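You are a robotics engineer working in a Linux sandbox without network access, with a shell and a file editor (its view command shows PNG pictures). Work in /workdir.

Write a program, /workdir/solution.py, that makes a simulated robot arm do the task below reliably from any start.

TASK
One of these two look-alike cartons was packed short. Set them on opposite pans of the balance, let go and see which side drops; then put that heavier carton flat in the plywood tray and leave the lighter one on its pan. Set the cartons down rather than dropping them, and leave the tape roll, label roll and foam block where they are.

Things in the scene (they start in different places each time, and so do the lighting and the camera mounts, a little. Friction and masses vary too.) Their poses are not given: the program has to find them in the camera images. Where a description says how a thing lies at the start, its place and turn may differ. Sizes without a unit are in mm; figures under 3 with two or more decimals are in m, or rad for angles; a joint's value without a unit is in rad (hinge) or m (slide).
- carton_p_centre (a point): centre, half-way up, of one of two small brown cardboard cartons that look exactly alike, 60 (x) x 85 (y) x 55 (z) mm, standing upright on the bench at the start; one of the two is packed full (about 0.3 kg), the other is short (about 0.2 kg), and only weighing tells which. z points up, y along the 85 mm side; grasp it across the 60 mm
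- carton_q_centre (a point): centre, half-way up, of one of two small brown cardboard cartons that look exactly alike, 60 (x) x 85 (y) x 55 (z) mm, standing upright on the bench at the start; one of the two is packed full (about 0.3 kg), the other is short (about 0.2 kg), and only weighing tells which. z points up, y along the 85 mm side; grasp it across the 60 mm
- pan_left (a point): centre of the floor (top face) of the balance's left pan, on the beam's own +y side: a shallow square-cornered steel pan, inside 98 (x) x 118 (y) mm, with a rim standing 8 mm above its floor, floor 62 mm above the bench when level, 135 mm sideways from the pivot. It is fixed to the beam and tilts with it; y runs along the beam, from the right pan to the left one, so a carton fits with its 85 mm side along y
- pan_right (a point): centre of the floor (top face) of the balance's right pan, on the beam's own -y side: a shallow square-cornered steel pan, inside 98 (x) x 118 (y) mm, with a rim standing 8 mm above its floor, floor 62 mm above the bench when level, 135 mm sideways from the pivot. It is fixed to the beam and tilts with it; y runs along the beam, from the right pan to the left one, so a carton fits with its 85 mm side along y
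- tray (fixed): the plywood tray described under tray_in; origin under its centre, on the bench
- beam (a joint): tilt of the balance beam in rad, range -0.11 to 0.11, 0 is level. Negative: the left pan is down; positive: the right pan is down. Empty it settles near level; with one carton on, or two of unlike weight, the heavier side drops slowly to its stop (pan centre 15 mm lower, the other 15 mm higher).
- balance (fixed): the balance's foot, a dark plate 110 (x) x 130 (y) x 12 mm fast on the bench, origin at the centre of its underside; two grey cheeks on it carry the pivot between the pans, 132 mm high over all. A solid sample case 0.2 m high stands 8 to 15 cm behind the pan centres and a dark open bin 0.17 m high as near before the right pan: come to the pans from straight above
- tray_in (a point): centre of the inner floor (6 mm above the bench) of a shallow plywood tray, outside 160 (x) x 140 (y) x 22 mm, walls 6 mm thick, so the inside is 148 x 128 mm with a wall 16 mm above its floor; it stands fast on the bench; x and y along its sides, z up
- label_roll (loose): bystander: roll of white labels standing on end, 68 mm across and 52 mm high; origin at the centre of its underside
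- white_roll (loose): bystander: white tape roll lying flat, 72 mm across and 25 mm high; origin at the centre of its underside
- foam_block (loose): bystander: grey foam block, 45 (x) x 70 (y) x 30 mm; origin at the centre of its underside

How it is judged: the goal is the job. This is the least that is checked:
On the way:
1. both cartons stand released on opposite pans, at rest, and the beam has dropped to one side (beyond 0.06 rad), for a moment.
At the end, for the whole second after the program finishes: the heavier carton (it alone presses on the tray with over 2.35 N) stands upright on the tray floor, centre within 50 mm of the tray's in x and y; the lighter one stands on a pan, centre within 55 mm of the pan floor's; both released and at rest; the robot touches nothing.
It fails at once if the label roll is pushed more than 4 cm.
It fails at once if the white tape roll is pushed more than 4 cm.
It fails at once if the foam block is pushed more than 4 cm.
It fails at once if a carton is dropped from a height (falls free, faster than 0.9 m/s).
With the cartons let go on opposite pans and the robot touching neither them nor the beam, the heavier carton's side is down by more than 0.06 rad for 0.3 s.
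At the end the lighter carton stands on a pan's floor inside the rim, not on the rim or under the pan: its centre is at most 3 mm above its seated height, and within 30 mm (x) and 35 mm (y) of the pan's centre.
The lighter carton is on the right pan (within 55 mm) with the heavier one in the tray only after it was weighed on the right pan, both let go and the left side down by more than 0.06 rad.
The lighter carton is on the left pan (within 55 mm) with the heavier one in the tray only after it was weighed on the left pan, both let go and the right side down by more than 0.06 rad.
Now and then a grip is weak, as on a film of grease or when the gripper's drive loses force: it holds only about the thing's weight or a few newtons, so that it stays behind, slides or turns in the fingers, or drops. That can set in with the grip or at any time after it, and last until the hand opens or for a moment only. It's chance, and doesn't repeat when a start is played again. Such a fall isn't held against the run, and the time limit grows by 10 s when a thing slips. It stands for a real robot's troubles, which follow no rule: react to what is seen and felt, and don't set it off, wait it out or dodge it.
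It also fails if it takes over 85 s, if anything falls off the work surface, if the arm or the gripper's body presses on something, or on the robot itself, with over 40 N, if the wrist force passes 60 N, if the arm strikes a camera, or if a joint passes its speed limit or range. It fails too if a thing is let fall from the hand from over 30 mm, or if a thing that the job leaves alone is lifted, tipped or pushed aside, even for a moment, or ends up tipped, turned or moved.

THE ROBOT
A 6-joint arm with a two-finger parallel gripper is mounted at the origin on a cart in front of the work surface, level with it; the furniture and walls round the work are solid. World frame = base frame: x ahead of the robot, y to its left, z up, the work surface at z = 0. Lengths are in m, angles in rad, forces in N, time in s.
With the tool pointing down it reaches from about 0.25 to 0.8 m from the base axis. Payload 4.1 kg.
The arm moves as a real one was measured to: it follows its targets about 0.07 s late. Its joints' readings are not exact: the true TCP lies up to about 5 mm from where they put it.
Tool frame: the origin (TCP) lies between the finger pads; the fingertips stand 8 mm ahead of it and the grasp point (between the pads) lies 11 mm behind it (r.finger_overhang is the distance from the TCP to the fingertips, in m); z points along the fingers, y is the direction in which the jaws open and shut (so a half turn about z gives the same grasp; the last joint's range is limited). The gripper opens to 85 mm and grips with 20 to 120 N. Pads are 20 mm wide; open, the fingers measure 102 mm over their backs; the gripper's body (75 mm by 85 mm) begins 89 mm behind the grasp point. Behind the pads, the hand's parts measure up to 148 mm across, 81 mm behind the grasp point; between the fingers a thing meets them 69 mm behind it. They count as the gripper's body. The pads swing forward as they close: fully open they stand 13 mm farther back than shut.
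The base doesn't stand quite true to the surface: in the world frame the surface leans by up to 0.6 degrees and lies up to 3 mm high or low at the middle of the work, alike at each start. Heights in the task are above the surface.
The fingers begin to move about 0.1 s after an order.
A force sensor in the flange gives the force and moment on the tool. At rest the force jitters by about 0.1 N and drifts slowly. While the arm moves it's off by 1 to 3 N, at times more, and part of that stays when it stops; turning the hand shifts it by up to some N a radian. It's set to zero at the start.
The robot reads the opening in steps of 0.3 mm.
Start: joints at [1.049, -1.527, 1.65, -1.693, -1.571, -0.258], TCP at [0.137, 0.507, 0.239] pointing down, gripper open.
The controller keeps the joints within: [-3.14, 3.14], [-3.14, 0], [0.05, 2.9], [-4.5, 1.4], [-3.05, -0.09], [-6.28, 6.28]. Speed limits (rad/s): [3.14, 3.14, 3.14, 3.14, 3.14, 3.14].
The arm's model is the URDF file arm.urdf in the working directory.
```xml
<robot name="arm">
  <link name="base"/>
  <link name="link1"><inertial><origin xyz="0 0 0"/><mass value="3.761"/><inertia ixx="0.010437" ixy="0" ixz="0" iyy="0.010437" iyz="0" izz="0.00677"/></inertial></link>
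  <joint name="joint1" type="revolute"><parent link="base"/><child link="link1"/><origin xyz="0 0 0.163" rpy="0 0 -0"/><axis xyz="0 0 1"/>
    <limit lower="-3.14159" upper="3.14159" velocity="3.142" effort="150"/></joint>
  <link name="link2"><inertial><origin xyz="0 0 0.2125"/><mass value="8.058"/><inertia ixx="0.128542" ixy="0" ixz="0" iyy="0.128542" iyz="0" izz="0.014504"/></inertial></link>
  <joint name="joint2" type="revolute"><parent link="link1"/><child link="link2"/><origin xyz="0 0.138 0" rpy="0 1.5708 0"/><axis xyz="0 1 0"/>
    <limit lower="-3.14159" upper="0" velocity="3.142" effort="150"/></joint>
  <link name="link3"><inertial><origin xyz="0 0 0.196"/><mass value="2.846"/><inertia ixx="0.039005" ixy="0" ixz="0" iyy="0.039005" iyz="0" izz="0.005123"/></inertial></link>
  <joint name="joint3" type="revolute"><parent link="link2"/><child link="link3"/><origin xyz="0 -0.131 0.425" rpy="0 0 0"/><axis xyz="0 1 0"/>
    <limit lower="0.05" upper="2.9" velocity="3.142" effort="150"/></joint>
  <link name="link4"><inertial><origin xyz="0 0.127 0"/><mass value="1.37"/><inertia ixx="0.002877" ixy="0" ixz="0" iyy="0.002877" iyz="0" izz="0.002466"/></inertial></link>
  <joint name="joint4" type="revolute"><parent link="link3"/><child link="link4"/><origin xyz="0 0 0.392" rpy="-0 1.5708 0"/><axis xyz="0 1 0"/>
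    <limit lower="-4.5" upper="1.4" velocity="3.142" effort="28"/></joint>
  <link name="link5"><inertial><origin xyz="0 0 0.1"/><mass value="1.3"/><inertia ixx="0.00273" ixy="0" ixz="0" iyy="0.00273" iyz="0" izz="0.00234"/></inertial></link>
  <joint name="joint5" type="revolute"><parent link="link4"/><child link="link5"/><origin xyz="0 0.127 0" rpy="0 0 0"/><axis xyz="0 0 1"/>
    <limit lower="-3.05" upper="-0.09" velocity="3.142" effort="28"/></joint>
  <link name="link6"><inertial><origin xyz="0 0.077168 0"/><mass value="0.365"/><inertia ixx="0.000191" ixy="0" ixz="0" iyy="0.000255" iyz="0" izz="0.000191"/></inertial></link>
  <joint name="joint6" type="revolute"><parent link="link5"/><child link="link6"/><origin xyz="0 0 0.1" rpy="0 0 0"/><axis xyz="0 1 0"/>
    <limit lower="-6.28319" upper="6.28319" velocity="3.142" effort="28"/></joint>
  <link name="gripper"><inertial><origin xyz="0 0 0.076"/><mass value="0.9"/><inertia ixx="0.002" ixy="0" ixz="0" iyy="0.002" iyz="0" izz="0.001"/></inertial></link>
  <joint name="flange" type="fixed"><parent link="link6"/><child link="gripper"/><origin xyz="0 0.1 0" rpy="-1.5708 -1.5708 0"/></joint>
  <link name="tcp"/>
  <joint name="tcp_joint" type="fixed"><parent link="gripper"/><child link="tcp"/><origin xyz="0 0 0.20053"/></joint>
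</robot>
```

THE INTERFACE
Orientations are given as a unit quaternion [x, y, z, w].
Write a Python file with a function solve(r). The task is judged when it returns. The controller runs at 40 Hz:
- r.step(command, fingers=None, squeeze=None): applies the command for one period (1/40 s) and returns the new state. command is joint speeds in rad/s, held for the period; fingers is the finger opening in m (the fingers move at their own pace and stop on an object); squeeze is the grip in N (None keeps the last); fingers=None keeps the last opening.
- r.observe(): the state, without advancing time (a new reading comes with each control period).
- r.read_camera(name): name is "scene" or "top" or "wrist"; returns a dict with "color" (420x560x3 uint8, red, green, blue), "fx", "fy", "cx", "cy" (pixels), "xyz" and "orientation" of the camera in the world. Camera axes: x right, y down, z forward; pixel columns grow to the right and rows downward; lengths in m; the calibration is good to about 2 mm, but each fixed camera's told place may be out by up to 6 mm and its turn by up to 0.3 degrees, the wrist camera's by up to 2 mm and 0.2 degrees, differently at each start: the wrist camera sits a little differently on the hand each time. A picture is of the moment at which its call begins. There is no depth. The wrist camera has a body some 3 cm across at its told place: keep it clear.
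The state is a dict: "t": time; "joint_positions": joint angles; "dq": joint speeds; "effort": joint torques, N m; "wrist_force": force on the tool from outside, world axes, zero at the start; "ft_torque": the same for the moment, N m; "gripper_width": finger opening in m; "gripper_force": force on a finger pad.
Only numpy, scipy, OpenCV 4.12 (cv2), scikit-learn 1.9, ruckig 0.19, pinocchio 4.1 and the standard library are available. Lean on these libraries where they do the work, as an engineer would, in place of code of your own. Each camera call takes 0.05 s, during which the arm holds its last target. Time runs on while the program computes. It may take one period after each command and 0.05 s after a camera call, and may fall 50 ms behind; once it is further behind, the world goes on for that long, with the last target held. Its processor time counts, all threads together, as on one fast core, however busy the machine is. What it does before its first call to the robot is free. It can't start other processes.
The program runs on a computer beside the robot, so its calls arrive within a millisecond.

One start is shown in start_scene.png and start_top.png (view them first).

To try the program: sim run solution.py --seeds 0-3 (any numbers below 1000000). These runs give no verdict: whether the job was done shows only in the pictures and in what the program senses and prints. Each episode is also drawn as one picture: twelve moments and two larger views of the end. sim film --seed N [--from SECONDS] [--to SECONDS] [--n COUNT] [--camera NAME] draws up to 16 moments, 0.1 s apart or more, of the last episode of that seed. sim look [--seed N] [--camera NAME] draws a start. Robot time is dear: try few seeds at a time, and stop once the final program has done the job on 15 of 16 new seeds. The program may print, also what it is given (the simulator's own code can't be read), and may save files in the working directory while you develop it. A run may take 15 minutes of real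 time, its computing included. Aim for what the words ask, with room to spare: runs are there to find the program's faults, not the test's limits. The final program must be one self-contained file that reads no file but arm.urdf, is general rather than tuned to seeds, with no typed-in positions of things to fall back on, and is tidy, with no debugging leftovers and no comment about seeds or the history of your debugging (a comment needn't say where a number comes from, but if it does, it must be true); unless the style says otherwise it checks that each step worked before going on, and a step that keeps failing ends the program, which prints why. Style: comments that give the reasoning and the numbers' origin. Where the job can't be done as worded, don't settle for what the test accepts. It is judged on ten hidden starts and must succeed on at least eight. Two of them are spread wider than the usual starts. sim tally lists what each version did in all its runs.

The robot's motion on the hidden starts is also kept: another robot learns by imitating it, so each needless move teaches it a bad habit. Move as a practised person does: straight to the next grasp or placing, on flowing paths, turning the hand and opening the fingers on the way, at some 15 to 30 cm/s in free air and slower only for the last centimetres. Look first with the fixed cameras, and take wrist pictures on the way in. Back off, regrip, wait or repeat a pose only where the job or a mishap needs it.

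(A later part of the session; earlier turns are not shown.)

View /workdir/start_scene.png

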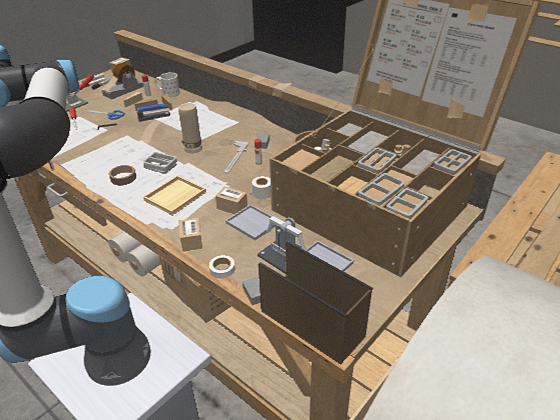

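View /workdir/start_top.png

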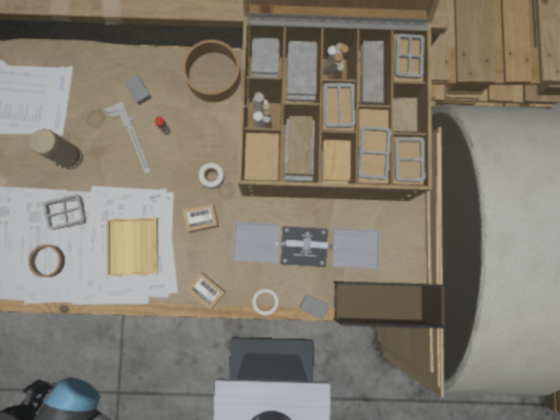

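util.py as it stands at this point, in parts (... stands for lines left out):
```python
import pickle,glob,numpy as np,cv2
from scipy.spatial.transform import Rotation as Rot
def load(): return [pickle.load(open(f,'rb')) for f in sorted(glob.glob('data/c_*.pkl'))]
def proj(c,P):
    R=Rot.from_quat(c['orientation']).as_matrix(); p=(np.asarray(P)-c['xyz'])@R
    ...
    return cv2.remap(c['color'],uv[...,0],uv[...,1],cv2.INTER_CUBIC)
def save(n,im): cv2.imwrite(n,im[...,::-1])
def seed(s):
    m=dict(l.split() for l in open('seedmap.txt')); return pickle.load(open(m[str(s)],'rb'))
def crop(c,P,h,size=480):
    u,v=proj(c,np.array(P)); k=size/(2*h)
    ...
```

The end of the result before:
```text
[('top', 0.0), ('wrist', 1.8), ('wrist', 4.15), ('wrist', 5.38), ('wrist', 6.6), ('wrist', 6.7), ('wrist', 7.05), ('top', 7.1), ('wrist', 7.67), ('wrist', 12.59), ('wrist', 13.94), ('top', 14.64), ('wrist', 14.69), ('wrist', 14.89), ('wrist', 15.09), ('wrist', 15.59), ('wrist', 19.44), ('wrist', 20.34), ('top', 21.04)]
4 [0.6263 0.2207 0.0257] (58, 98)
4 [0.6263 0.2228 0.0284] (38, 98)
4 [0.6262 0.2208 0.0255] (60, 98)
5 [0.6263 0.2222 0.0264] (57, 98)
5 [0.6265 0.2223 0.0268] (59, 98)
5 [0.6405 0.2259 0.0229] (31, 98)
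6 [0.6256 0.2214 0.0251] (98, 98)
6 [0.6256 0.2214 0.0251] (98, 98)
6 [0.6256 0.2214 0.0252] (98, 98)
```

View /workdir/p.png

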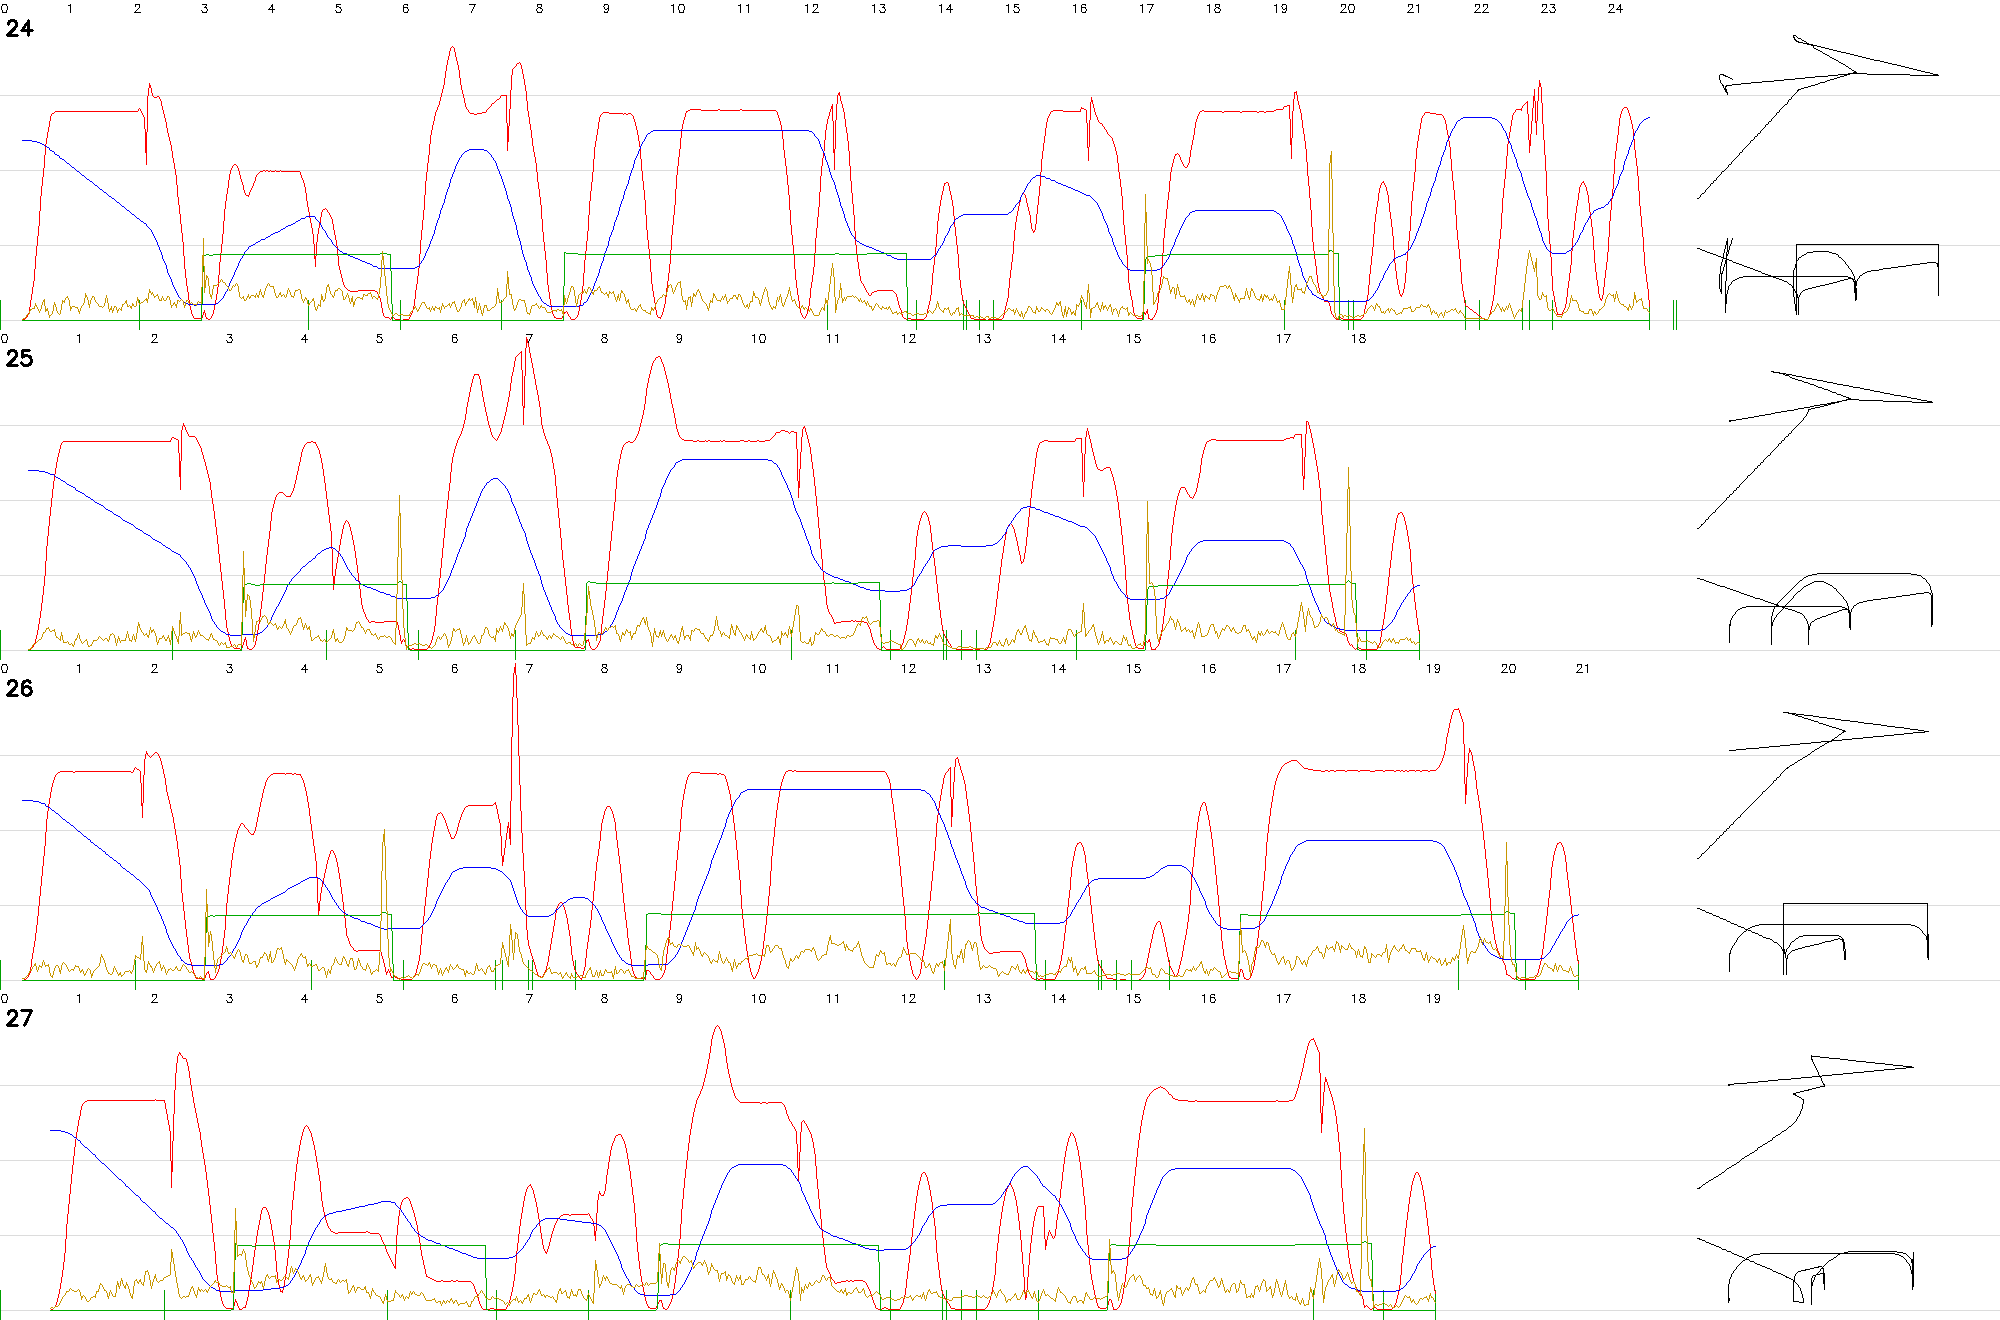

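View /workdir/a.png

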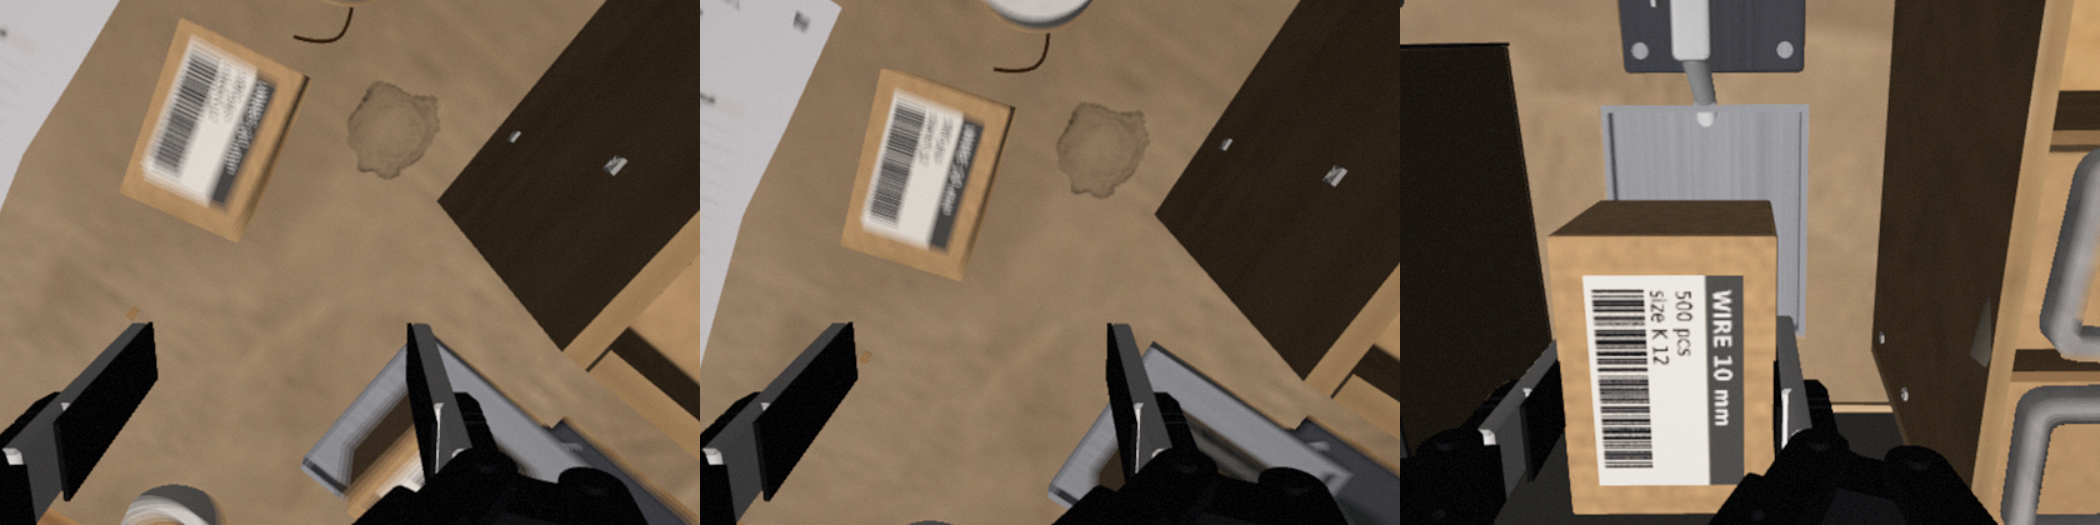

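```bash
cd /workdir; python3 - <<'E'
from ed import Ed
e=Ed()
# blur-aware fitting
e.cut('    """One picture. `shift`','    def pixels(','''    """One picture.

    `shift` corrects the camera's told place, `blockers` are boxes in the way, and `grain` is the
    size in pixels of the finest detail to be trusted: more than 1 when motion smears the picture.
    """

    def __init__(self, shot, shift=0.0, blockers=(), grain=1.0):
        self.eye = np.asarray(shot["xyz"]) + shift
        self.axes = Rotation.from_quat(shot["orientation"]).as_matrix()
        self.focal = np.array([shot["fx"], shot["fy"]])
        self.centre = np.array([shot["cx"], shot["cy"]])
        self.image = cv2.GaussianBlur(channels(shot["color"]), (0, 0), 0.7 * grain)
        self.blockers, self.grain = list(blockers), grain

''')
e.rep("slope = 1e4 * ((self.pixels(probes) - pixel) * across).sum(2).T","slope = 1e4 / self.grain * ((self.pixels(probes) - pixel) * across).sum(2).T")
e.rep("offsets = np.arange(-reach - 1, reach + 2)","offsets = self.grain * np.arange(-reach - 1, reach + 2)")
e.rep("ended within a pixel,","ended within a grain,")
e.rep("move by about a pixel:","move by about a grain:")
e.rep('''        shot, self.shot_pose, self.shot_width = self.robot.read_camera(camera), self.pose, self.width
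''','''        shot, self.shot_state = self.robot.read_camera(camera), self.state
''')
e.cut("    def look(self):","\n\n# ------------------------------------------------------------------------------ the model",'''    def look(self):
        """A wrist picture. The view's `tool` is the hand's pose at that moment."""
        shot, state = self.shoot("wrist"), self.shot_state
        tool = self.forward(state["joint_positions"])
        # The smear is taken as the picture's drift in 4 ms, for a point at the fingertips' depth.
        drift = np.linalg.inv(tool) @ self.forward(state["joint_positions"] + 0.004 * state["dq"])
        smear = shot["fx"] * (np.linalg.norm(drift[:2, 3]) / 0.3 + np.linalg.norm(pin.log3(drift[:3, :3])) / 3)
        view = View(shot, blockers=hand_blockers(tool, state["gripper_width"]), grain=np.clip(smear, 1.0, 2.2))
        view.tool = tool
        return view
''')
e.rep("tool = arm.shot_pose","tool = view.tool")
e.rep("{arm.shot_pose[:3,3].round(3)}","{arm.pose[:3,3].round(3)}")
e.rep("LABEL[1] * EY, GREY_INSIDE)\nSIDE_LABEL_EDGES","LABEL[1] * EY, GREY_INSIDE, pitch=0.003)\nSIDE_LABEL_EDGES")
e.rep("sound(fit, 0.65, 55)","sound(fit, 0.7, 70)")
e.rep("def sound(fit, share=0.7, count=25):\n",'def sound(fit, share=0.55, count=30):\n    """A label alone makes 55% of a carton\'s edges: its outline may not show against plywood."""\n')
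e.rep("best = (20, None)","best = (26, None)")
e.rep("if best[0] > 75:","if best[0] > 85:")
e.rep("sound(fit, 0.6, 30):\n                return True","sound(fit, 0.6, 35):\n                return True")
e.rep("if sound(fit, 0.85, 40):","if sound(fit, 0.75, 45):")
e.rep('''                carton.pose = np.linalg.inv(bench.beam) @ pose if carton.side else pose
                return
''','''                carton.pose = np.linalg.inv(bench.beam) @ pose if carton.side else pose
                return
            arm.wait(0.075)
''')
# routes
e.rep('''    return path


class Arm:''','''    return path


def paced(path):
    """The same path, slowed wherever its strokes add up to more than the top speed."""
    periods = np.maximum(1, np.linalg.norm(np.diff(path[:, :3], axis=0), axis=1) / (TOP_SPEED * DT))
    clock = np.r_[0, np.cumsum(periods)]
    return resampled(path, clock, np.linspace(0, clock[-1], int(np.ceil(clock[-1])) + 1))


def resampled(path, clock, times):
    return np.stack([np.interp(times, clock, axis) for axis in path.T], 1)


class Arm:''')
e.rep('''        periods = np.cumsum(np.r_[0, np.linspace(1, 0, 10)])
        self.path = np.stack([np.interp(periods, np.arange(len(self.path)), axis) for axis in self.path.T], 1)
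''','''        self.path = resampled(self.path, np.arange(len(self.path)), np.cumsum(np.r_[0, np.linspace(1, 0, 10)]))
''')
e.rep("CRUISE, CREEP = 0.28, 0.025  # m/s in free air, and into contact","CRUISE, TOP_SPEED = 0.27, 0.29  # m/s, of one stroke and of several together\nPRESS, CREEP = 0.04, 0.016  # m/s, following a pan that gives, and onto something solid")
e.s=e.s.replace("1.6 * CREEP","PRESS")
e.cut("def is_clear(","def way_out(",'''def is_clear(path, balls, obstacles):
    """Whether a path keeps MARGIN from everything, tapering to what there is room for at its ends.

    The obstacle that it hits is moved to the front of the list, to be tried first on the next path.
    """
    path = np.r_[path[:-1:2], path[-1:]]
    poses = to_poses(path)
    gone, left = (np.linalg.norm(path[:, :2] - end[:2], axis=1) for end in (path[0], path[-1]))
    rising = (gone < 0.002) & (np.diff(path[:, 2], prepend=path[0, 2]) > 0)  # the way the hand came down
    for k, box in enumerate(obstacles):
        gap = gaps(poses, balls, [box])[:, 0]
        need = np.minimum(min(gap[0], TIGHT) + 0.4 * gone, min(gap[-1], TIGHT) + 0.4 * left) - 0.002
        if np.any((gap < np.minimum(need, MARGIN)) & ~rising):
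            obstacles.insert(0, obstacles.pop(k))
            return False
    return True


def plan_route(start, goal, approach, lift, balls, obstacles):
    """The least roundabout flowing path that rises by `lift`, crosses over and arrives along `approach`.

    It may cross higher, bow out to one side, or take its corners more squarely to get clear.
    """
    hover = goal - np.r_[approach, 0, 0, 0]
    slanted = np.linalg.norm(approach[:2]) > 0.025
    if not slanted:
        hover[:2] = goal[:2]
    chord = hover[:2] - start[:2]
    lowest = min(start[2] + lift, hover[2])
    heights = [lowest, *np.arange(lowest + 0.015, 0.33, 0.015)]
    bows = (0, 0.02, -0.02, 0.04, -0.04, 0.06, -0.06) if np.linalg.norm(chord) > 0.1 else (0,)
    for height, bow, straight in sorted(itertools.product(heights, bows, (0.03, 0.05, 0.08, 0.3)),
                                        key=lambda way: 2 * way[0] + abs(way[1]) + way[2]):
        leave, above = start.copy(), hover.copy()
        leave[2], above[2] = max(start[2] + lift, height), max(hover[2], height)
        path = blend([start, leave, above, *[hover] * int(slanted), goal], straight)
        if bow:
            share = np.clip((path[:, :2] - start[:2]) @ chord / (chord @ chord), 0, 1)
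            share *= np.arange(len(path)) < len(path) - 1
            path[:, :2] += np.outer(4 * share * (1 - share), bow * chord[::-1] * (1, -1) / np.linalg.norm(chord))
        if is_clear(path, balls, obstacles):
            return paced(path)
    raise Mishap("there is no clear path")


''')
e.rep('''            share = np.clip((path[:, :2] - start[:2]) @ chord / (chord @ chord), 0, 1)
            share *= np.arange(len(path)) < len(path) - 1
''','''            share = np.maximum.accumulate(np.clip((path[:, :2] - start[:2]) @ chord / (chord @ chord), 0, 1))
''')
e.rep("bows = (0, 0.02, -0.02, 0.04, -0.04, 0.06, -0.06) if np.linalg.norm(chord) > 0.1 else (0,)","bows = (0, 0.02, -0.02, 0.04, -0.04, 0.06, -0.06) if np.linalg.norm(chord) > 0.1 and not slanted else (0,)")
e.rep('''        start, balls = arm.path[-1], self.balls()
        among_things = gaps(to_poses(start), balls, obstacles).min() < MARGIN
        route = plan_route(start, to_stance(goal), approach, 0.055 * among_things, balls, obstacles)
''','''        start, goal, balls = arm.path[-1], to_stance(goal), self.balls()
        route = blend([start, goal], 0)
        lined_up = length((goal - start) * (1, 1, 0, 1, 1, 1)) < 0.02
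        if not (lined_up and is_clear(route, balls, obstacles)):
            among_things = gaps(to_poses(start), balls, obstacles).min() < MARGIN
            route = plan_route(start, goal, approach, 0.055 * among_things, balls, obstacles)
''')
e.rep('''        # A board stands somewhere beyond the right pan: keep the hand and its camera this side of it.
        return [*walls, block(self.balance, (-0.15, -0.3, 0), (0.15, -PAN_ARM - PAN[1] - 0.015, 0.4))]''',
'''        # The bench ends somewhere beyond the right pan, with a big pipe past it: keep to this side.
        return [*walls, block(self.balance, (-0.15, -0.35, 0), (0.15, -PAN_ARM - PAN[1] - 0.025, 0.27))]''')
# set-down
e.cut("            # The pan gives, so the hand follows it","        self.say(f\"DBG touch",'''            # The pan gives, so the hand follows it down: with the first carton to just short of the
            # stop, with the second to level, from where the beam has to show which way it goes.
            second = bool(bench.other(carton).side)
            bench.tilt = 0.0 if second else -place * BEAM_STOP
            arm.add(to_stance(goal(0.0 if second else 0.002)) - arm.path[-1], PRESS)
            touched = arm.run(touch=12.0 if second else 6.0)
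        else:
            arm.add(to_stance(goal(-0.01)) - arm.path[-1], CREEP)
            touched = arm.run(touch=4.5)
''')
e.rep('''            # Settled: well over to one side, and still for three readings 0.2 s apart.
            if len(readings) >= 3 and abs(readings[-1]) > 0.08 and np.ptp(readings[-3:]) < 0.012:''','''            # Settled: well over to one side, and no longer moving since the reading 0.3 s before.
            if len(readings) > 1 and abs(readings[-1]) > 0.065 and abs(readings[-1] - readings[-2]) < 0.01:''')
e.rep("            arm.wait(0.15)\n        raise Failure","            arm.wait(0.25)\n        raise Failure")
e.rep("while len(readings) < 40:","while len(readings) < 25:")
e.rep('''        # A weak grip lets the carton slide down between the pads or swing about their axis.
        for drop, swing in itertools.product((0, 0.018), (0, 0.25, -0.25, 0.5, -0.5, 0.75, -0.75)):
            guess = np.array([0, 0, drop, swing])
            edges = carton_edges(tool @ self.hold)
            fit = view.fit(lambda step: moved(edges, tool @ slid(guess + step)), (0.009, 0.003, 0.01, 0.12), (7, 3, 5, 3))
            if sound(fit):
                self.hold = slid(guess + fit.step)
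                break
            if not guess.any() and fit.seen < 30:  # held on the slant, with its top turned from the camera
                break
            if len(arm.path) > 1:
                arm.brake()
        else:
            raise Mishap("the carton has turned in the fingers")
        self.say(f"DBG hold {fit.step.round(4)} {fit[1:]} {guess}")
''','''        def attempt(guess, spread, search):
            fit = view.fit(lambda step: moved(edges, tool @ slid(guess + step)), spread, search)
            return fit._replace(step=guess + fit.step)

        edges = carton_edges(tool @ self.hold)
        fit = attempt(np.zeros(4), (0.004, 0.003, 0.004, 0.01), (5, 5, 3, 1))
        if fit.seen >= 30 and not sound(fit, 0.7):  # fewer show only when a slanted hand hides the top
            # A weak grip has let the carton slide down between the pads or swing about their axis.
            arm.brake()
            fit = max((attempt(np.array([0, 0, drop, swing]), (0.009, 0.003, 0.008, 0.1), (7, 3, 5, 3))
                       for drop in (0, 0.014, 0.028) for swing in np.linspace(-0.8, 0.8, 9)), key=merit)
            if not sound(fit, 0.65):
                raise Mishap("the carton has turned in the fingers")
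        if sound(fit):
            self.hold = slid(fit.step)
        self.say(f"DBG hold {fit.step.round(4)} {fit[1:]}")
''')
e.rep("def sound(fit",'''def merit(fit):
    """Edge points found, less those that should have shown and did not."""
    return 2 * fit.good - fit.seen


def sound(fit''')
e.rep("(2 * fit.good - fit.seen if possible","(merit(fit) if possible")
e.save()
E
cat > mock.py <<'E'
import sys,io,contextlib
from util import *
import time, solution as S
inv={v:k for k,v in (l.split() for l in open('seedmap.txt'))}
class R:
    def __init__(s,d): s.d=d; s.q=np.array([1.049,-1.527,1.65,-1.693,-1.571,-0.258]); s.t=0; s.w=.085; s.dq=np.zeros(6); s.Q=[]; s.v=0
    def observe(s): return dict(t=s.t,joint_positions=s.q.copy(),dq=s.dq,wrist_force=np.zeros(3),gripper_width=s.w,gripper_force=44.)
    def step(s,c,fingers=None,squeeze=None):
        s.q=s.q+c/40; s.t+=.025; s.v=max(s.v,np.abs(c).max()); s.Q.append(s.q)
        if fingers: s.w+=np.clip(max(fingers,.0582)-s.w,-.004,.004)
        return s.observe()
    def read_camera(s,n): return s.d['top']
S.View.refine0=S.View.refine
class V:
    def refine(s,e,p,*a,**k): return p,S.Fit(np.zeros(6),99,99)
S.Arm.look=lambda s:V()
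S.Job.check_hold_and_place=lambda *a:None
S.Job.still_there=lambda *a:True
def unc(s,c): 
    s.view_from_above=s.view_from_above; s.view_from_above(c.pose[:3,3]+.02*S.EY,.17); c.vague=False
S.Job.uncover=unc
def weigh(s):
    s.withdraw(); s.bench.tilt=H*.11; s.heavy,=[c for c in s.bench.cartons if c.side==-H]
S.Job.weigh=weigh
def rec(s): raise S.Failure('recover')
S.Job.recover=rec
pr=S.plan_route
def plan(*a):
    t=time.process_time(); p=pr(*a); routes.append('%.2f/%.1fs/%dms'%(p[:,2].max(),len(p)/40,1000*(time.process_time()-t))); return p
S.plan_route=plan
files=sorted(glob.glob('data/c_*.pkl'))
for k,f in enumerate(files):
    name=inv.get(f,'i%d'%k)
    if len(sys.argv)>1 and name not in sys.argv[1:]: continue
    d=pickle.load(open(f,'rb')); H=1 if k%2 else -1; r=R(d); routes=[]; o=io.StringIO()
    with contextlib.redirect_stdout(o): S.solve(r)
    L=o.getvalue().splitlines()
    print(name,'%.1f'%r.t,'v%.1f'%r.v,[l.split()[4] for l in L if 'DBG grasp' in l],[l.split()[4] for l in L if 'DBG seat' in l],'pull'*sum('pull' in l for l in L),'R1st'*('right' in [l for l in L if 'set it' in l or 'giving' in l][0]),*routes[1:],[l for l in L if 'mishap' in l or 'giving' in l])
    if len(sys.argv)>1: print(o.getvalue())
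E
python3 mock.py
```

```text
i0 16.4 v1.4 ['0.16', '0.73', '0.08'] ['0.14', '0.68', '0.12']   0.14/2.1s/15ms 0.12/1.7s/12ms 0.18/2.8s/746ms 0.20/2.1s/18ms 0.13/2.5s/269ms [' 16.4 s  mishap: the carton is not properly in its place', 'giving up: recover']
i1 16.9 v1.2 ['1.29', '0.06', '0.03'] ['1.13', '0.12', '0.13'] pull  0.14/1.9s/32ms 0.12/1.4s/10ms 0.19/2.5s/683ms 0.16/1.2s/8ms 0.18/3.6s/626ms [' 16.9 s  mishap: the carton is not properly in its place', 'giving up: recover']
i2 20.1 v0.7 ['0.14', '0.42', '0.04'] ['0.02', '0.42', '0.12']   0.14/2.1s/12ms 0.13/2.1s/40ms 0.24/4.5s/2336ms 0.20/2.1s/14ms 0.13/2.9s/195ms []
i3 17.2 v1.4 ['0.60', '0.09', '0.05'] ['0.80', '0.16', '0.12']   0.14/1.9s/18ms 0.12/1.8s/15ms 0.18/2.8s/540ms 0.16/1.2s/11ms 0.18/3.8s/672ms [' 17.2 s  mishap: the carton is not properly in its place', 'giving up: recover']
i4 17.5 v1.7 ['0.58', '0.92', '0.03'] ['0.46', '0.64', '0.25'] pull  0.14/2.1s/86ms 0.12/1.5s/9ms 0.19/2.7s/703ms 0.20/2.1s/11ms 0.13/2.5s/193ms [' 17.5 s  mishap: the carton is not properly in its place', 'giving up: recover']
i5 16.4 v1.7 ['0.13', '0.67', '0.08'] ['0.28', '0.73', '0.27']   0.14/1.6s/58ms 0.12/1.6s/8ms 0.18/2.6s/572ms 0.16/1.2s/8ms 0.18/3.6s/653ms [' 16.4 s  mishap: the carton is not properly in its place', 'giving up: recover']
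i6 16.7 v1.1 ['0.47', '1.38', '0.06'] ['0.27', '1.35', '0.13']   0.14/1.6s/85ms 0.13/2.0s/11ms 0.18/2.9s/838ms 0.20/2.1s/12ms 0.13/2.4s/217ms [' 16.7 s  mishap: the carton is not properly in its place', 'giving up: recover']
i7 16.7 v1.3 ['0.91', '0.44', '0.03'] ['0.78', '0.45', '0.18']   0.14/1.8s/33ms 0.12/1.6s/13ms 0.18/2.6s/689ms 0.16/1.2s/10ms 0.18/3.3s/644ms []
i8 18.6 v1.2 ['0.56', '0.74', '0.09'] ['0.57', '0.68', '0.25']   0.14/2.3s/39ms 0.13/1.9s/9ms 0.18/2.9s/745ms 0.20/2.1s/12ms 0.13/3.0s/233ms []
i9 18.3 v1.3 ['1.13', '3.18', '0.05'] ['0.95', '1.69', '0.11']   0.14/1.9s/33ms 0.13/2.2s/11ms 0.18/2.8s/670ms 0.16/1.3s/9ms 0.18/3.5s/648ms []
i10 16.3 v1.3 ['0.60', '1.05', '0.08'] ['0.62', '1.12', '0.17']   0.14/1.8s/25ms 0.12/1.9s/23ms 0.18/2.6s/589ms 0.20/2.1s/6ms 0.13/2.4s/142ms [' 16.3 s  mishap: the carton is not properly in its place', 'giving up: recover']
i11 18.8 v0.8 ['0.13', '0.55', '0.10'] ['0.07', '0.48', '0.30']   0.14/2.3s/17ms 0.13/2.4s/119ms 0.18/3.4s/1065ms 0.16/1.2s/7ms 0.18/3.9s/760ms [' 18.8 s  mishap: the carton is not properly in its place', 'giving up: recover']
i12 16.4 v2.0 ['0.96', '0.28', '0.13'] ['1.30', '0.41', '0.11']   0.14/2.0s/36ms 0.12/1.7s/7ms 0.18/2.7s/679ms 0.20/2.1s/12ms 0.13/2.6s/210ms [' 16.4 s  mishap: the carton is not properly in its place', 'giving up: recover']
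i13 16.6 v1.6 ['0.83', '2.16', '0.13'] ['0.48', '1.47', '0.17']   0.14/1.9s/28ms 0.13/2.1s/23ms 0.18/2.6s/691ms 0.16/1.2s/9ms 0.18/3.4s/614ms [' 16.6 s  mishap: the carton is not properly in its place', 'giving up: recover']
i14 18.1 v1.3 ['0.47', '1.10', '0.05'] ['0.56', '1.13', '0.18']   0.14/1.6s/64ms 0.12/1.9s/27ms 0.26/4.3s/2449ms 0.20/2.1s/13ms 0.13/2.5s/225ms [' 18.1 s  mishap: the carton is not properly in its place', 'giving up: recover']
i15 14.9 v1.7 ['0.40', '0.78', '0.10'] ['0.69', '0.71', '0.31']   0.14/1.6s/48ms 0.13/1.6s/16ms 0.18/2.3s/471ms 0.16/1.2s/5ms 0.18/3.0s/296ms [' 14.9 s  mishap: the carton is not properly in its place', 'giving up: recover']
i16 18.3 v0.9 ['0.13', '0.48', '0.04'] ['0.29', '0.48', '0.24']   0.14/2.1s/10ms 0.13/2.0s/22ms 0.24/3.4s/1534ms 0.20/2.1s/11ms 0.13/2.6s/230ms []
i17 17.8 v1.1 ['0.13', '1.29', '0.06'] ['0.02', '1.32', '0.18']   0.14/2.0s/38ms 0.13/2.0s/14ms 0.18/2.8s/799ms 0.16/1.2s/10ms 0.18/3.6s/711ms []
i18 18.2 v1.0 ['0.18', '0.12', '0.09'] ['0.44', '0.12', '0.13']   0.14/1.9s/39ms 0.13/2.2s/14ms 0.18/3.3s/862ms 0.20/2.1s/13ms 0.13/3.0s/264ms [' 18.2 s  mishap: the carton is not properly in its place', 'giving up: recover']
i19 18.3 v1.7 ['0.13', '1.31', '0.08'] ['0.03', '1.25', '0.15']   0.14/2.1s/11ms 0.13/1.9s/8ms 0.18/2.9s/934ms 0.16/1.2s/10ms 0.18/3.9s/791ms []
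i20 17.6 v1.4 ['0.31', '0.28', '0.12'] ['0.64', '0.21', '0.46']   0.14/1.8s/36ms 0.13/1.9s/15ms 0.18/2.9s/844ms 0.20/2.1s/13ms 0.13/2.6s/249ms []
i21 16.8 v1.6 ['1.54', '0.67', '0.06'] ['1.47', '0.64', '0.14']   0.14/2.1s/102ms 0.12/1.7s/40ms 0.18/2.8s/1054ms 0.16/1.2s/11ms 0.18/3.4s/686ms [' 16.8 s  mishap: the carton is not properly in its place', 'giving up: recover']
i22 17.5 v1.3 ['1.36', '1.51', '0.08'] ['1.53', '0.98', '0.33']   0.14/2.1s/98ms 0.13/2.6s/14ms 0.18/2.7s/781ms 0.20/2.1s/15ms 0.13/2.4s/264ms [' 17.5 s  mishap: the carton is not properly in its place', 'giving up: recover']
i23 18.7 v1.9 ['1.08', '1.34', '0.02'] ['1.21', '1.35', '0.14']   0.14/2.0s/22ms 0.13/2.1s/15ms 0.18/3.1s/853ms 0.16/1.2s/11ms 0.18/3.9s/902ms []
24 20.0 v1.6 ['1.54', '1.71', '0.04'] ['1.45', '1.00', '0.12']   0.14/2.1s/10ms 0.27/2.5s/398ms 0.24/4.4s/859ms 0.20/2.1s/4ms 0.13/2.7s/68ms []
26 17.7 v1.8 ['0.72', '1.33', '0.03'] ['0.84', '1.33', '0.21']   0.14/1.9s/10ms 0.13/2.0s/9ms 0.18/2.9s/273ms 0.16/1.2s/4ms 0.18/3.5s/263ms []
27 16.8 v2.2 ['6.90', '1.06', '0.13'] ['1.47', '0.96', '0.33'] pull  0.14/2.1s/110ms 0.13/2.0s/12ms 0.18/2.4s/772ms 0.20/2.1s/13ms 0.13/2.4s/148ms [' 16.8 s  mishap: the carton is not properly in its place', 'giving up: recover']
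25 18.2 v1.2 ['0.32', '0.85', '0.05'] ['0.23', '0.83', '0.22']   0.14/1.6s/79ms 0.13/2.1s/56ms 0.18/3.1s/964ms 0.16/1.2s/9ms 0.18/3.6s/755ms []
29 16.5 v1.7 ['1.07', '1.03', '0.06'] ['1.12', '0.99', '0.12']   0.14/1.9s/62ms 0.12/1.8s/14ms 0.18/2.7s/795ms 0.20/2.1s/13ms 0.13/2.5s/247ms [' 16.5 s  mishap: the carton is not properly in its place', 'giving up: recover']
28 18.5 v1.7 ['0.84', '0.40', '0.06'] ['0.91', '0.38', '0.13']   0.14/1.7s/80ms 0.12/1.7s/99ms 0.26/4.2s/2299ms 0.16/1.2s/7ms 0.18/3.4s/659ms []
30 6.4 v1.2 ['1.31'] ['0.96']   0.14/1.8s/38ms 0.17/1.0s/5ms ['giving up: there is no room to grasp the carton']
31 15.5 v1.1 ['0.91', '3.28', '0.14'] ['0.53', '0.26', '0.36']   0.14/1.6s/79ms 0.12/1.5s/6ms 0.18/2.2s/307ms 0.16/1.2s/5ms 0.18/3.4s/352ms [' 15.5 s  mishap: the carton is not properly in its place', 'giving up: recover']
34 15.9 v1.1 ['0.70', '0.29', '0.03'] ['0.56', '0.32', '0.23']   0.14/1.7s/39ms 0.12/1.6s/6ms 0.18/2.8s/497ms 0.20/2.1s/9ms 0.13/2.3s/113ms [' 15.9 s  mishap: the carton is not properly in its place', 'giving up: recover']
33 16.8 v1.2 ['1.09', '0.05', '0.05'] ['0.90', '0.11', '0.31']   0.14/1.7s/46ms 0.12/1.6s/9ms 0.18/2.5s/424ms 0.16/1.2s/5ms 0.18/3.4s/365ms []
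35 16.3 v1.8 ['1.54', '0.80', '0.13'] ['1.20', '0.91', '0.20']   0.14/2.0s/30ms 0.12/1.7s/10ms 0.18/2.7s/480ms 0.20/2.1s/8ms 0.13/2.5s/126ms [' 16.3 s  mishap: the carton is not properly in its place', 'giving up: recover']
32 17.6 v1.7 ['1.19', '0.12', '0.10'] ['1.17', '0.12', '0.11']   0.14/2.0s/13ms 0.13/2.0s/37ms 0.18/3.1s/887ms 0.16/1.2s/10ms 0.18/3.7s/701ms [' 17.6 s  mishap: the carton is not properly in its place', 'giving up: recover']
37 18.3 v1.3 ['0.13', '0.27', '0.13'] ['0.46', '0.39', '0.15']   0.14/1.7s/62ms 0.13/1.9s/30ms 0.24/4.2s/3303ms 0.20/2.1s/15ms 0.13/2.7s/255ms [' 18.3 s  mishap: the carton is not properly in its place', 'giving up: recover']
38 5.8 v1.8 ['0.87'] ['0.96']   0.14/1.8s/46ms 0.17/1.0s/5ms ['giving up: there is no room to grasp the carton']
36 17.5 v1.1 ['0.49', '1.12', '0.06'] ['0.29', '1.09', '0.13']   0.14/2.1s/34ms 0.12/1.8s/8ms 0.18/2.6s/429ms 0.20/2.1s/5ms 0.13/2.6s/120ms []
39 18.5 v1.7 ['1.39', '0.28', '0.10'] ['1.38', '0.37', '0.40']   0.14/2.3s/23ms 0.12/1.9s/10ms 0.18/2.9s/409ms 0.16/1.2s/5ms 0.18/4.0s/553ms []
40 17.6 v1.8 ['0.87', '1.52', '0.09'] ['1.13', '1.42', '0.11']   0.14/2.0s/42ms 0.13/2.1s/13ms 0.18/2.6s/538ms 0.20/2.1s/8ms 0.13/2.6s/112ms []
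41 6.1 v1.6 ['1.36'] ['1.57']   0.14/2.2s/44ms 0.17/1.0s/4ms ['giving up: there is no room to grasp the carton']
42 17.8 v1.3 ['1.22', '0.07', '0.04'] ['1.12', '0.13', '0.22']   0.14/2.0s/22ms 0.12/1.8s/7ms 0.18/2.8s/539ms 0.20/2.1s/9ms 0.13/2.9s/160ms []
43 18.8 v1.5 ['0.27', '1.35', '0.08'] ['0.52', '1.41', '0.15']   0.14/2.1s/10ms 0.13/2.4s/13ms 0.18/3.4s/869ms 0.16/1.2s/20ms 0.18/4.0s/717ms [' 18.8 s  mishap: the carton is not properly in its place', 'giving up: recover']
45 17.2 v0.8 ['0.18', '0.29', '0.05'] ['0.27', '0.29', '0.25']   0.14/1.6s/59ms 0.12/1.9s/11ms 0.18/2.9s/812ms 0.20/2.1s/11ms 0.13/2.5s/138ms []
44 19.3 v0.8 ['0.42', '0.10', '0.05'] ['0.34', '0.13', '0.27']   0.14/2.3s/7ms 0.13/2.4s/43ms 0.26/3.8s/1671ms 0.16/1.2s/6ms 0.18/4.0s/436ms [' 19.3 s  mishap: the carton is not properly in its place', 'giving up: recover']
47 15.9 v1.3 ['1.02', '0.16', '0.18'] ['0.58', '0.28', '0.23']   0.14/1.7s/40ms 0.12/1.8s/6ms 0.18/2.5s/517ms 0.20/2.1s/7ms 0.13/2.5s/106ms [' 15.9 s  mishap: the carton is not properly in its place', 'giving up: recover']
46 17.4 v1.5 ['1.31', '0.27', '0.15'] ['0.92', '0.42', '0.47']   0.14/1.9s/18ms 0.12/1.8s/15ms 0.18/2.8s/412ms 0.16/1.2s/7ms 0.18/3.5s/556ms []
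48 16.1 v1.1 ['0.78', '0.04', '0.03'] ['0.67', '0.11', '0.16']   0.14/1.6s/47ms 0.12/1.6s/22ms 0.18/2.6s/593ms 0.20/2.1s/18ms 0.13/2.4s/182ms [' 16.1 s  mishap: the carton is not properly in its place', 'giving up: recover']
49 17.5 v1.8 ['0.77', '0.08', '0.05'] ['0.96', '0.15', '0.27']   0.14/1.8s/37ms 0.12/1.8s/7ms 0.18/2.8s/407ms 0.16/1.2s/9ms 0.18/3.6s/491ms []
50 16.7 v1.0 ['0.44', '0.33', '0.08'] ['0.19', '0.41', '0.13']   0.14/1.8s/17ms 0.12/1.7s/7ms 0.18/2.6s/397ms 0.20/2.1s/8ms 0.13/2.4s/120ms []
51 17.0 v1.5 ['0.14', '0.86', '0.03'] ['0.02', '0.87', '0.12']   0.14/1.6s/48ms 0.12/1.9s/16ms 0.18/2.9s/596ms 0.16/1.2s/8ms 0.18/3.5s/726ms [' 17.0 s  mishap: the carton is not properly in its place', 'giving up: recover']
52 17.2 v1.1 ['0.91', '0.35', '0.07'] ['0.68', '0.41', '0.19']   0.14/1.7s/73ms 0.12/1.9s/11ms 0.18/2.8s/560ms 0.20/2.1s/7ms 0.13/2.5s/113ms []
53 18.4 v1.7 ['0.91', '1.33', '0.06'] ['0.84', '1.30', '0.20']   0.14/1.9s/13ms 0.13/2.0s/6ms 0.18/3.1s/475ms 0.16/1.2s/5ms 0.18/3.8s/470ms []
54 18.0 v0.8 ['0.13', '1.08', '0.03'] ['0.01', '1.08', '0.24']   0.14/2.2s/7ms 0.13/2.0s/7ms 0.18/3.1s/466ms 0.20/2.1s/5ms 0.13/2.7s/117ms []
55 17.4 v1.2 ['1.81', '1.40', '0.04'] ['0.84', '1.39', '0.12'] pull  0.14/1.6s/14ms 0.12/2.0s/5ms 0.18/2.8s/406ms 0.16/1.2s/4ms 0.18/3.5s/790ms [' 17.4 s  mishap: the carton is not properly in its place', 'giving up: recover']
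56 16.7 v1.5 ['1.06', '0.66', '0.05'] ['0.87', '0.69', '0.24']   0.14/1.9s/28ms 0.12/1.6s/24ms 0.18/2.6s/853ms 0.20/2.1s/11ms 0.13/2.5s/135ms []
57 17.6 v1.7 ['0.56', '0.82', '0.04'] ['0.65', '0.81', '0.14']   0.14/2.0s/40ms 0.12/1.7s/10ms 0.18/2.7s/769ms 0.16/1.2s/9ms 0.18/3.7s/772ms []
58 16.4 v1.4 ['1.57', '1.55', '0.04'] ['1.41', '0.96', '0.20']   0.14/2.0s/93ms 0.13/2.6s/14ms 0.18/2.4s/796ms 0.20/2.1s/16ms 0.13/1.9s/203ms [' 16.4 s  mishap: the carton is not properly in its place', 'giving up: recover']
59 17.1 v1.1 ['0.62', '1.26', '0.09'] ['0.36', '1.21', '0.34']   0.14/1.8s/33ms 0.13/1.9s/12ms 0.18/2.9s/851ms 0.16/1.2s/9ms 0.18/3.6s/743ms [' 17.1 s  mishap: the carton is not properly in its place', 'giving up: recover']
```

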